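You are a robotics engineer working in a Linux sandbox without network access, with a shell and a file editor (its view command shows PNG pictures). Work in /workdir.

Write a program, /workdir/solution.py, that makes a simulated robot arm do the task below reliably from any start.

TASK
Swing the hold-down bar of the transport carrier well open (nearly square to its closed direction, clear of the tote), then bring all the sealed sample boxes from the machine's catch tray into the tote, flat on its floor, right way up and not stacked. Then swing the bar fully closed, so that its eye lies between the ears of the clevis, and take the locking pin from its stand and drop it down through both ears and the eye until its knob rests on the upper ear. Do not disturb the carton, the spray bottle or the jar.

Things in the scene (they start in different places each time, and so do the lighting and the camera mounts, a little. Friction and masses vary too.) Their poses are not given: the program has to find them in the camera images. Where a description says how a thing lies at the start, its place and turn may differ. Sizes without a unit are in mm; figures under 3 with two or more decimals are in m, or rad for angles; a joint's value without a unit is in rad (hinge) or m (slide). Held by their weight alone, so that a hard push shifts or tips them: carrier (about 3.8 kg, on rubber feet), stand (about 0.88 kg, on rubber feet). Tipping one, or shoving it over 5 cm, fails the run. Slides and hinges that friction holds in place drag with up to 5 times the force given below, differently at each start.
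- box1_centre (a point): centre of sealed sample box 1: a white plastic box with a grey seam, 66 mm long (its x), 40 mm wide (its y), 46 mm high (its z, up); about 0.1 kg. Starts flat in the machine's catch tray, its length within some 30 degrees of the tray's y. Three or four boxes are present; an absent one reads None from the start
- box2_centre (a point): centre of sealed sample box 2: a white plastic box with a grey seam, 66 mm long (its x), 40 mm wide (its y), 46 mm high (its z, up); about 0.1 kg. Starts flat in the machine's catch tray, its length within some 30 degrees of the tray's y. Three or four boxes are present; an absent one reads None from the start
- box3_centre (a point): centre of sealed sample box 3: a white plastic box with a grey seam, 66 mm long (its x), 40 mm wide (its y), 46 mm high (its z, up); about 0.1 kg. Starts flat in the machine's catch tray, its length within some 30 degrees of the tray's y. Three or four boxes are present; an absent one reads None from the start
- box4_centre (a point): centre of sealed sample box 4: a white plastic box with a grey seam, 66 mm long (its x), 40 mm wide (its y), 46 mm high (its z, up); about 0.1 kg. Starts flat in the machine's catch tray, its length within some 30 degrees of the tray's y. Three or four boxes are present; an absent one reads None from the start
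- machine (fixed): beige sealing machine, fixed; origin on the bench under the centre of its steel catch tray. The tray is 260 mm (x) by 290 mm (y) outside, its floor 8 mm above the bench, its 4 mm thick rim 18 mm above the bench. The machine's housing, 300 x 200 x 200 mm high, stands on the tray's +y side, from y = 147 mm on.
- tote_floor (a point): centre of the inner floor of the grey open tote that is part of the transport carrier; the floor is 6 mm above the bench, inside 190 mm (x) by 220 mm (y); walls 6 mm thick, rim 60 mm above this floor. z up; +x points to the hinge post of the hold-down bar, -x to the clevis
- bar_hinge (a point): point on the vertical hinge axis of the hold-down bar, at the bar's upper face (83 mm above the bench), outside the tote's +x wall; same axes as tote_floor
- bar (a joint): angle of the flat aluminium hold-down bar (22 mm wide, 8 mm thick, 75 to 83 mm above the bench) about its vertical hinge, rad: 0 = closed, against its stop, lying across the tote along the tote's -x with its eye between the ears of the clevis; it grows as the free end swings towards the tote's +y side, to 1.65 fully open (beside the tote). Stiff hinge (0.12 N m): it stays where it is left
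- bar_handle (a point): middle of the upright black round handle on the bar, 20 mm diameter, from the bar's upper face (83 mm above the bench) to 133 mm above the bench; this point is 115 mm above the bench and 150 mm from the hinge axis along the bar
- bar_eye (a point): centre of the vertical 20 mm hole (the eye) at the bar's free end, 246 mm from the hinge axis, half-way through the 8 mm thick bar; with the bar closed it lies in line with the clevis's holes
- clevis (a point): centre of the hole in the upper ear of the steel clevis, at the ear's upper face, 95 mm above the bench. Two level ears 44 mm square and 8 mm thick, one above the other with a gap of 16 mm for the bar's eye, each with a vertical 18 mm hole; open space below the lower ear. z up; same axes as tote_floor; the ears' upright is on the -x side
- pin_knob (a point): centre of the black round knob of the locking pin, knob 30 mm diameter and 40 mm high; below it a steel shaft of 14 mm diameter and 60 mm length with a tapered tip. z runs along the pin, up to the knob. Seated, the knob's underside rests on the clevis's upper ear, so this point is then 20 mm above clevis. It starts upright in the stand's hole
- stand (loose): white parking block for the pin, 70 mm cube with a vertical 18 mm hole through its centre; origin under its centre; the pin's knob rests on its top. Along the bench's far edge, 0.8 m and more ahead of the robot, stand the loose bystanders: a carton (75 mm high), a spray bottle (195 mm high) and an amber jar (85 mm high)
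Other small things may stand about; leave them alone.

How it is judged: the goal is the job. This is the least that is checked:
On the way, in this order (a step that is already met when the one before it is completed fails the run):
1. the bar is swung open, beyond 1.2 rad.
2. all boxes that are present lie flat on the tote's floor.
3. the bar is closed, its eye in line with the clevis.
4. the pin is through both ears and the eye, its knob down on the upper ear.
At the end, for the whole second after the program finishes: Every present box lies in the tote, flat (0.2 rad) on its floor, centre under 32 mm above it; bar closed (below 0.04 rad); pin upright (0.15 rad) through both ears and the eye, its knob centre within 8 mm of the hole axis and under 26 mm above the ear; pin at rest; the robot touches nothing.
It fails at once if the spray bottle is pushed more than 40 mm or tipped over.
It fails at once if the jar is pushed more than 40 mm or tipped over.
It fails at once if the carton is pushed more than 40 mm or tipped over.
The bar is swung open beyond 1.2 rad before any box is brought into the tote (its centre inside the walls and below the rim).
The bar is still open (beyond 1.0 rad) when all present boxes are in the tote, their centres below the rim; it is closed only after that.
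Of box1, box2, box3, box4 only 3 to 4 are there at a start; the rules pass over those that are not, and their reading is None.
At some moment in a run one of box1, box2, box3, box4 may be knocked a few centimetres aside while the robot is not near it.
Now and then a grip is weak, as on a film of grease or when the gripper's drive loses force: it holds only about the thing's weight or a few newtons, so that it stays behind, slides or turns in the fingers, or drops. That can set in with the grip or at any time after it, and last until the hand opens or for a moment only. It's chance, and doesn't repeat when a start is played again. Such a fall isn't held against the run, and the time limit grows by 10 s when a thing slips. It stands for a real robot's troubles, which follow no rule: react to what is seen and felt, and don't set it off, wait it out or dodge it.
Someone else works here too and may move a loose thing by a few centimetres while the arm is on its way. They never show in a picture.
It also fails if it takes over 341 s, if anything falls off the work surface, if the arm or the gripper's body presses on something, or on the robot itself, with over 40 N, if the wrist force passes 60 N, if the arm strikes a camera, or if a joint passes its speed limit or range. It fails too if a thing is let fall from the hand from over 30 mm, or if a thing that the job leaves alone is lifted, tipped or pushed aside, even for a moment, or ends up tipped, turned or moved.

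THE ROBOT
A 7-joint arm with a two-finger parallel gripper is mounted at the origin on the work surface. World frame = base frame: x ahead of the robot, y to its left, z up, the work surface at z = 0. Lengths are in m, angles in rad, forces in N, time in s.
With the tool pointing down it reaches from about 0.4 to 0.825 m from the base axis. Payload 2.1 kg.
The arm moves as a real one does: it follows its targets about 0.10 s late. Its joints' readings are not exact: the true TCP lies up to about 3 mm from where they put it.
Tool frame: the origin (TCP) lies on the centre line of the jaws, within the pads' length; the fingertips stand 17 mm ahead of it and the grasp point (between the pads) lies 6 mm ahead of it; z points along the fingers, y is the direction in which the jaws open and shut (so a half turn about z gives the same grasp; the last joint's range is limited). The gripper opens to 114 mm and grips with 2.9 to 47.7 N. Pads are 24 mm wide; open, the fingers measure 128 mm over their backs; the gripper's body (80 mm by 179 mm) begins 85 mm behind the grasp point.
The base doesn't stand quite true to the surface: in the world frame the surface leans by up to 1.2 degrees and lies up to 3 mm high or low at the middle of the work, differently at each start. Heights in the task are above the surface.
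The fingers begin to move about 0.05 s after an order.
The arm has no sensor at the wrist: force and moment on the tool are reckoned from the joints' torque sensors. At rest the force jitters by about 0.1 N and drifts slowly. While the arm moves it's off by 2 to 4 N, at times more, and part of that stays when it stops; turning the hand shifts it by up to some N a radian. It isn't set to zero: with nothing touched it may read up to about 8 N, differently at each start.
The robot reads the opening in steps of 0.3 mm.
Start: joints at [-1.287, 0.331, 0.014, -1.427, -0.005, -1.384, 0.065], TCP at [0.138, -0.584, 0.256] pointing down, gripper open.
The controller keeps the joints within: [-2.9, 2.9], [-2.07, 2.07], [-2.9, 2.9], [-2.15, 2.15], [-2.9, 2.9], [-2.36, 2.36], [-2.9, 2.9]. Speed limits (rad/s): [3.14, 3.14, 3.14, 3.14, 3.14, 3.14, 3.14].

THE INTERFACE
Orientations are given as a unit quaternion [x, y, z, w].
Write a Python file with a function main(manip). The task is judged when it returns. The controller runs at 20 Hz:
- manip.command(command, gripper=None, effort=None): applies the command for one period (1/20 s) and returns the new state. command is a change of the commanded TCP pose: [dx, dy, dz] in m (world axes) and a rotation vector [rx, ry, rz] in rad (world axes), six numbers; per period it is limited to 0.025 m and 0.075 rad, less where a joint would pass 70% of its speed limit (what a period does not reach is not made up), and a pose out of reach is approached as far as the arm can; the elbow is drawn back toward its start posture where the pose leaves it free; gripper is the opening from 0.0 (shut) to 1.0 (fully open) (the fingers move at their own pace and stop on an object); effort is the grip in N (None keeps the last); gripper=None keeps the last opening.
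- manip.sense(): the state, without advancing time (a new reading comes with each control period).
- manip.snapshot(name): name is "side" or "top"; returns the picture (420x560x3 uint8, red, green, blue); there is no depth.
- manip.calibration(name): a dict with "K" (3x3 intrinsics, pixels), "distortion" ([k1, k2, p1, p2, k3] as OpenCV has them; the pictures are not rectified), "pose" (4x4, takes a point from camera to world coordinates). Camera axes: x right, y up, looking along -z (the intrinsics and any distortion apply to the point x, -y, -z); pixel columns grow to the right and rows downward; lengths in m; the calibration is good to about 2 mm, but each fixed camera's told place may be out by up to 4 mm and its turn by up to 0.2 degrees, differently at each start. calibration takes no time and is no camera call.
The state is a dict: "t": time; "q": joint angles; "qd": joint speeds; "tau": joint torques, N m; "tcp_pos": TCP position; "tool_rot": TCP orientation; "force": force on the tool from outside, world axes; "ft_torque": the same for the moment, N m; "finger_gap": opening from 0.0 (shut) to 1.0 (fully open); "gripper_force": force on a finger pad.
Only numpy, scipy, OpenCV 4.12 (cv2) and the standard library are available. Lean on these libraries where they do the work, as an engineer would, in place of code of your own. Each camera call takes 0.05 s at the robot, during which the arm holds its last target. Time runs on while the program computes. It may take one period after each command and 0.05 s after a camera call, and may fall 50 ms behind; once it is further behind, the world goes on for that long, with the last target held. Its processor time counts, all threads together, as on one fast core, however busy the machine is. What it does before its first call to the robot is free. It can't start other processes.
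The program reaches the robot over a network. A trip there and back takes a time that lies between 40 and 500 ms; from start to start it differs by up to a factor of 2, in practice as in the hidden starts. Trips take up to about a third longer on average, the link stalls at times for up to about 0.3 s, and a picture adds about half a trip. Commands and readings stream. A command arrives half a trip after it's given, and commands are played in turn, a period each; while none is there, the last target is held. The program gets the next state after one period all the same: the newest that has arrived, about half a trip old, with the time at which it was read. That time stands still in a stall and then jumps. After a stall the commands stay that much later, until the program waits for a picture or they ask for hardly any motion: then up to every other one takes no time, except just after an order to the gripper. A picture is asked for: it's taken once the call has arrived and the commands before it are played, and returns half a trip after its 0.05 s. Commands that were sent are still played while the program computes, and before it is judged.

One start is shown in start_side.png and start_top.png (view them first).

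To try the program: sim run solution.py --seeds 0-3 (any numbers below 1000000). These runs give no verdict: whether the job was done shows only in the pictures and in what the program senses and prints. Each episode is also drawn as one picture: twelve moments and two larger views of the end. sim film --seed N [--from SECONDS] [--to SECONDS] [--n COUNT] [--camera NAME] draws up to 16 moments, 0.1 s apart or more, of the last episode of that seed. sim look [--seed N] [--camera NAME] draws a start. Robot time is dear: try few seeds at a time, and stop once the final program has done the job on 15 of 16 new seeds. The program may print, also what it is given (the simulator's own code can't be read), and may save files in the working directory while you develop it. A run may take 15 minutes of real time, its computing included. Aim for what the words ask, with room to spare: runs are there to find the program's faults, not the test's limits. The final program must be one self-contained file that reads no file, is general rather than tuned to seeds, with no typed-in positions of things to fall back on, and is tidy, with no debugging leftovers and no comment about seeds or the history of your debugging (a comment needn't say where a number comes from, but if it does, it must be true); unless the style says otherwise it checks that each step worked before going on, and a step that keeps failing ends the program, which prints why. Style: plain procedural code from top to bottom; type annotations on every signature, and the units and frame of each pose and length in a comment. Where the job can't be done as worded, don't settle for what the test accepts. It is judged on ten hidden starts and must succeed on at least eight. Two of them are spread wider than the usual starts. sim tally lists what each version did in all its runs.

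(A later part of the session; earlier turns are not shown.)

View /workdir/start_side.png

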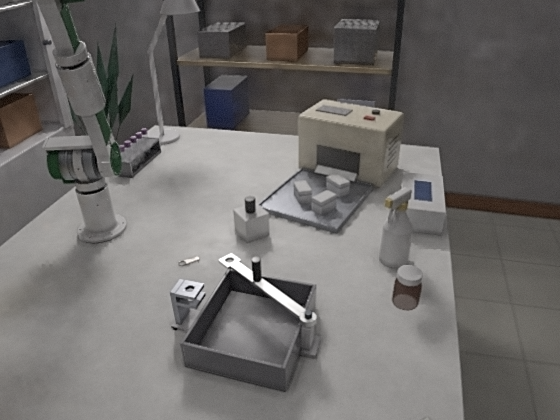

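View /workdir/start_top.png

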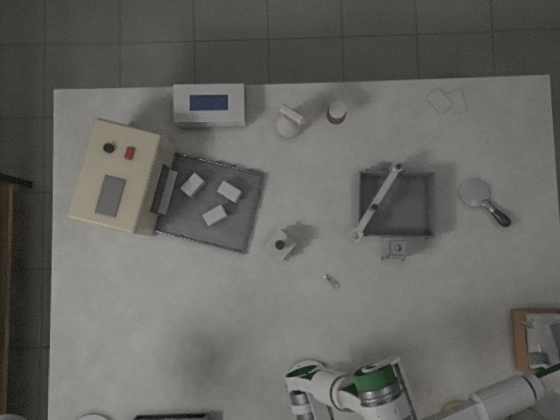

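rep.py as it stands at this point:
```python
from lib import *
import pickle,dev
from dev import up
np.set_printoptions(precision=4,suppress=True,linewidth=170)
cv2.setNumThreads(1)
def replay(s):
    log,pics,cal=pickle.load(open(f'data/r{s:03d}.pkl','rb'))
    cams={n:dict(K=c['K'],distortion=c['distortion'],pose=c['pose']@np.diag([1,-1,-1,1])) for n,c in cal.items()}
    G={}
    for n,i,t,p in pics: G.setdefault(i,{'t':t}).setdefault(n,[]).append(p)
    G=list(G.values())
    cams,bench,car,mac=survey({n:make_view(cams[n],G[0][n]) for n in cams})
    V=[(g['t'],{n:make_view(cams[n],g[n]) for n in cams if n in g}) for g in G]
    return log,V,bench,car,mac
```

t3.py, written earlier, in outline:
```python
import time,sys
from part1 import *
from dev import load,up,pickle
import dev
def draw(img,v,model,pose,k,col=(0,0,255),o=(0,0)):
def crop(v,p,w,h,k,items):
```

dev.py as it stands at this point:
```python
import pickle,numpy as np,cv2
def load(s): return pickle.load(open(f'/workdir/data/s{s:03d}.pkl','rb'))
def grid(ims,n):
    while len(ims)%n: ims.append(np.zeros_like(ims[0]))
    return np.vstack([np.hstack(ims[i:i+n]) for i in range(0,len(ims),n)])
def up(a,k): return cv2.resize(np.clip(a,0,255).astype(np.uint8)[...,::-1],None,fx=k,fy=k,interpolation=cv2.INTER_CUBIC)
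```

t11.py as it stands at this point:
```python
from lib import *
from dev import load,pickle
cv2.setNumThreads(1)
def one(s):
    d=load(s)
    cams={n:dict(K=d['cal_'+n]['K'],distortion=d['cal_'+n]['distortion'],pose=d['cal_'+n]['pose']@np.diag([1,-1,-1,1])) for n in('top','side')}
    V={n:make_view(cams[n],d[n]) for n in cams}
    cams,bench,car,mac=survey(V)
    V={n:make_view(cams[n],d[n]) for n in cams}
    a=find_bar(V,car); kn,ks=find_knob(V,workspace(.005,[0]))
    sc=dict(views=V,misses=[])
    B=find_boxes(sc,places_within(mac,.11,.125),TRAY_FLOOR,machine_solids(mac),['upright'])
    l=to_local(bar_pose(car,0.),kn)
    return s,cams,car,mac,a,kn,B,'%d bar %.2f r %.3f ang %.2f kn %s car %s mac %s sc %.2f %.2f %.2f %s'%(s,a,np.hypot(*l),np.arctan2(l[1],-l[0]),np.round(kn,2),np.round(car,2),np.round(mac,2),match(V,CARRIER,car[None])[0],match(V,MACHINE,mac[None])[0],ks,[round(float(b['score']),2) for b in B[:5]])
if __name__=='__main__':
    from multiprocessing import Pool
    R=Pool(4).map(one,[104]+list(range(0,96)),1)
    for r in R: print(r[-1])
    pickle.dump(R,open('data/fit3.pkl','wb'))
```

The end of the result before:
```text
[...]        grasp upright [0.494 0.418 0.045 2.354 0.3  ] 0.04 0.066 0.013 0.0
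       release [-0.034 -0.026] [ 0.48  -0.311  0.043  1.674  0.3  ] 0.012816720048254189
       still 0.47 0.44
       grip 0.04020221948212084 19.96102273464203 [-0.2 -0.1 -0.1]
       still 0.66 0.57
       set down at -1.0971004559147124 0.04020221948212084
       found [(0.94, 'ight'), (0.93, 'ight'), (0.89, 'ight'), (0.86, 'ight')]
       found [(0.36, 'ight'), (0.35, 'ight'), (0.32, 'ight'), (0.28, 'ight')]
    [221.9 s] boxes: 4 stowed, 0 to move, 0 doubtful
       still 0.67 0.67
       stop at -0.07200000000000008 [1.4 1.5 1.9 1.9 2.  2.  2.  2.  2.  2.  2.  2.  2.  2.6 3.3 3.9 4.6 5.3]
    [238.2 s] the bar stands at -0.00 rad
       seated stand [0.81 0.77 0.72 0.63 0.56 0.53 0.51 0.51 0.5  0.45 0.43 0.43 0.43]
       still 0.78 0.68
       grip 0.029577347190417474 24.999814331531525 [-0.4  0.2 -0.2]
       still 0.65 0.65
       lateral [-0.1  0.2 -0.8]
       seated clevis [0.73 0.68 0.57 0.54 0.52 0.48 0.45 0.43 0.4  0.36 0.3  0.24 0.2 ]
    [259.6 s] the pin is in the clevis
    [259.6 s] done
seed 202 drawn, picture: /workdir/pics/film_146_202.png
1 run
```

```bash
cd /workdir && python3 - <<'F'
from rep import *
from t3 import crop
log,V,bench,car,mac=replay(202)
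print(mac)
rows=[]
for t,v in V:
    if 'top' in v and (t<20 or 90<t<195):
        B=find_boxes(dict(views=v,misses=[]),places_within(mac,.11,.125),TRAY_FLOOR,machine_solids(mac),['upright'])
        print(round(t),[(np.round(to_local(mac,b['pose']),3),round((b['pose'][2]-mac[2])%np.pi,2),round(b['score'],2)) for b in B[:(4 if t<20 else 2)]])
        p=transform(mac,np.array([0.02,.1,.03]))
        if t>10: rows.append(np.hstack([crop(v[n],p,60,44,5,it) for n in v for it in ([],[(box_models('upright',TRAY_FLOOR)[n],B[0]['pose'],(0,0,255))])]))
cv2.imwrite('o.png',np.vstack(rows[:6]))
F
```

View /workdir/o.png

```text
[0.4729 0.3074 0.3832]
0 [(array([-0.045, -0.065]), np.float64(0.58), np.float64(0.84)), (array([ 0.048, -0.055]), np.float64(1.43), np.float64(0.83)), (array([-0.053,  0.036]), np.float64(2.67), np.float64(0.81)), (array([0.033, 0.076]), np.float64(1.85), np.float64(0.78))]
15 [(array([-0.045, -0.065]), np.float64(0.59), np.float64(0.84)), (array([ 0.048, -0.055]), np.float64(1.43), np.float64(0.83)), (array([-0.053,  0.036]), np.float64(2.67), np.float64(0.8)), (array([0.033, 0.076]), np.float64(1.85), np.float64(0.78))]
95 [(array([0.033, 0.094]), np.float64(2.2), np.float64(0.65)), (array([-0.037,  0.097]), np.float64(3.11), np.float64(0.41))]
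110 [(array([0.031, 0.095]), np.float64(2.2), np.float64(0.73)), (array([-0.036,  0.096]), np.float64(3.11), np.float64(0.43))]
127 [(array([0.031, 0.095]), np.float64(2.2), np.float64(0.7)), (array([-0.037,  0.096]), np.float64(3.1), np.float64(0.43))]
143 [(array([0.044, 0.094]), np.float64(2.2), np.float64(0.7)), (array([-0.036,  0.097]), np.float64(3.13), np.float64(0.41))]
159 [(array([0.046, 0.097]), np.float64(2.2), np.float64(0.67)), (array([-0.037,  0.097]), np.float64(3.13), np.float64(0.41))]
176 [(array([0.049, 0.092]), np.float64(2.25), np.float64(0.59)), (array([-0.037,  0.097]), np.float64(3.12), np.float64(0.39))]
193 [(array([0.059, 0.1  ]), np.float64(1.97), np.float64(0.72)), (array([-0.015,  0.096]), np.float64(0.01), np.float64(0.37))]
```

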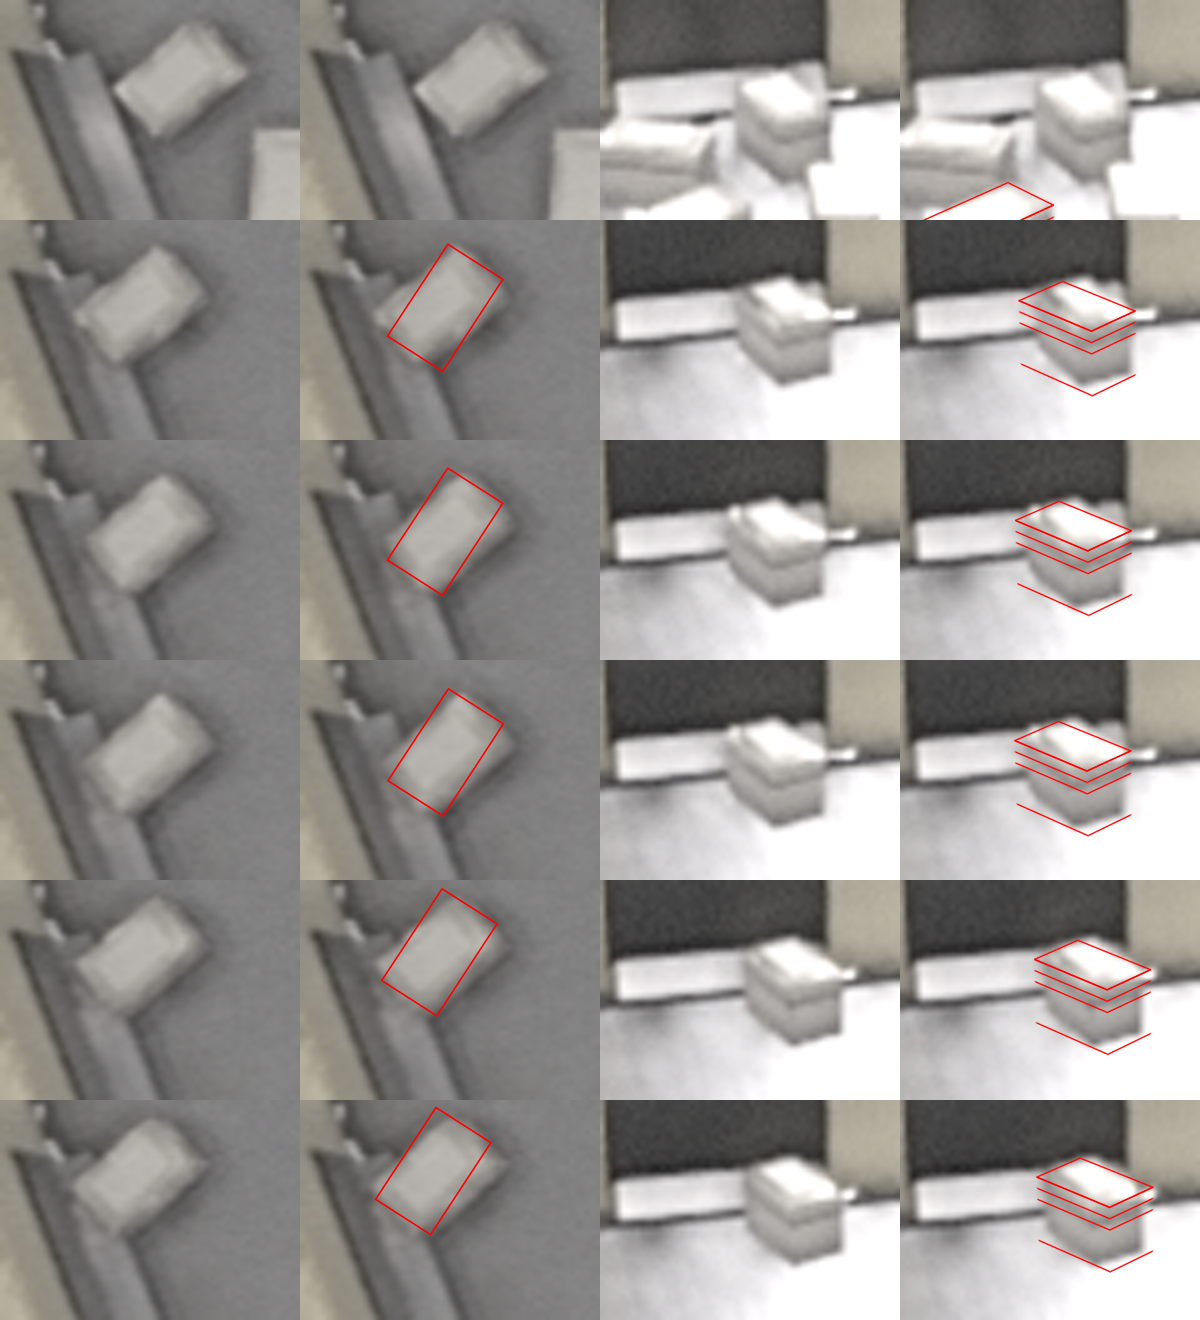

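```bash
cd /workdir && python3 - <<'F'
from rep import *
from t3 import crop
log,V,bench,car,mac=replay(202)
rows=[]
S=np.delete(machine_solids(mac),1,0)
for t,v in V:
    if 'top' in v and (90<t<195):
        B=find_boxes(dict(views=v,misses=[]),places_within(mac,.11,.13),TRAY_FLOOR,S,['upright'])
        print(round(t),[(np.round(to_local(mac,b['pose']),3),round(float(b['pose'][2]-mac[2])%np.pi,2),round(float(b['score']),2)) for b in B[:3]],'ymax',to_local(mac,transform(B[0]['pose'],grid([-.033,.033],[-.02,.02])))[:,1].max().round(3),[round(refine(v,box_models('upright',f),B[0]['pose'],.002,.03)[1],2) for f in (.004,.008,.012,.016,.02)])
        p=transform(mac,np.array([0.02,.1,.03]))
        rows.append(np.hstack([crop(v[n],p,60,44,5,it) for n in v for it in ([],[(box_models('upright',TRAY_FLOOR)[n],B[0]['pose'],(0,0,255))])]))
cv2.imwrite('o.png',np.vstack(rows[:3]))
F
cat > t12.py <<'F'
from lib import *
from dev import load,pickle
cv2.setNumThreads(1)
def one(r):
    s,cams,car,mac,a,kn,B0,_=r; d=load(s)
    V={n:make_view(cams[n],d[n]) for n in cams}
    B=find_boxes(dict(views=V,misses=[]),places_within(mac,.11,.13),TRAY_FLOOR,np.delete(machine_solids(mac),1,0),['upright'])
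    f=lambda B:[round(float(b['score']),2) for b in B[2:6]]
    return s,f(B0),f(B),[np.round(to_local(mac,b['pose']),3).tolist() for b in B if .43<b['score']<.65]
if __name__=='__main__':
    from multiprocessing import Pool
    for r in Pool(4).map(one,pickle.load(open('data/fit3.pkl','rb')),1):
        if r[3] or sum(x>.43 for x in r[1])!=sum(x>.43 for x in r[2]): print(*r)
F
python3 t12.py
```

View /workdir/o.png

```text
95 [(array([0.037, 0.098]), 1.89, 0.78), (array([-0.037,  0.097]), 3.12, 0.41)] ymax 0.136 [0.54, 0.6, 0.6, 0.54, 0.52]
110 [(array([0.033, 0.095]), 1.94, 0.79), (array([-0.036,  0.096]), 3.11, 0.43), (array([0.084, 0.114]), 2.07, 0.35)] ymax 0.133 [0.55, 0.62, 0.62, 0.57, 0.52]
127 [(array([0.032, 0.096]), 1.93, 0.78), (array([-0.037,  0.096]), 3.1, 0.43), (array([0.084, 0.114]), 2.06, 0.34)] ymax 0.134 [0.54, 0.6, 0.61, 0.56, 0.51]
143 [(array([0.045, 0.097]), 1.9, 0.78), (array([-0.036,  0.097]), 3.13, 0.41), (array([0.082, 0.115]), 2.09, 0.33)] ymax 0.135 [0.55, 0.6, 0.62, 0.55, 0.51]
159 [(array([0.043, 0.098]), 1.93, 0.77), (array([-0.037,  0.097]), 3.13, 0.41), (array([0.081, 0.118]), 2.12, 0.33)] ymax 0.136 [0.53, 0.6, 0.6, 0.54, 0.49]
176 [(array([0.045, 0.101]), 1.97, 0.78), (array([-0.037,  0.097]), 3.12, 0.39)] ymax 0.139 [0.54, 0.6, 0.59, 0.54, 0.49]
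193 [(array([0.058, 0.104]), 2.01, 0.77), (array([-0.052,  0.105]), 1.54, 0.39), (array([0.005, 0.097]), 3.14, 0.31)] ymax 0.142 [0.53, 0.59, 0.58, 0.54, 0.49]
9 [0.76, 0.64, 0.35] [0.76, 0.64, 0.35] [[0.045, 0.081]]
11 [0.76, 0.53] [0.76, 0.53, 0.29] [[0.07, 0.063]]
15 [0.67, 0.52, 0.44, 0.39] [0.67, 0.52, 0.44, 0.39] [[0.081, -0.127], [-0.108, -0.113]]
21 [0.67, 0.61] [0.67, 0.61] [[-0.033, -0.065]]
23 [0.62, 0.44] [0.62, 0.44, 0.41] [[-0.053, -0.049], [-0.027, -0.113]]
24 [0.66, 0.64, 0.43] [0.66, 0.64, 0.43] [[0.044, -0.06], [-0.111, -0.105]]
25 [0.73, 0.56, 0.34] [0.73, 0.56, 0.34] [[0.054, 0.069]]
32 [0.64, 0.61, 0.58, 0.43] [0.64, 0.61, 0.58, 0.43] [[0.06, -0.069], [-0.035, -0.076], [0.016, -0.119], [0.001, -0.011]]
38 [0.79, 0.7, 0.48, 0.42] [0.79, 0.7, 0.61, 0.42] [[-0.059, 0.102]]
39 [0.6, 0.44] [0.6, 0.44] [[0.054, -0.05], [-0.059, -0.088]]
66 [0.8, 0.43, 0.41, 0.36] [0.8, 0.43, 0.41, 0.4] [[-0.067, 0.004]]
69 [0.83, 0.76] [0.83, 0.76, 0.47, 0.36] [[-0.06, 0.099]]
71 [0.7, 0.6] [0.7, 0.6, 0.35] [[-0.044, -0.064]]
89 [0.73, 0.7] [0.73, 0.7, 0.45, 0.32] [[-0.007, -0.123]]
```

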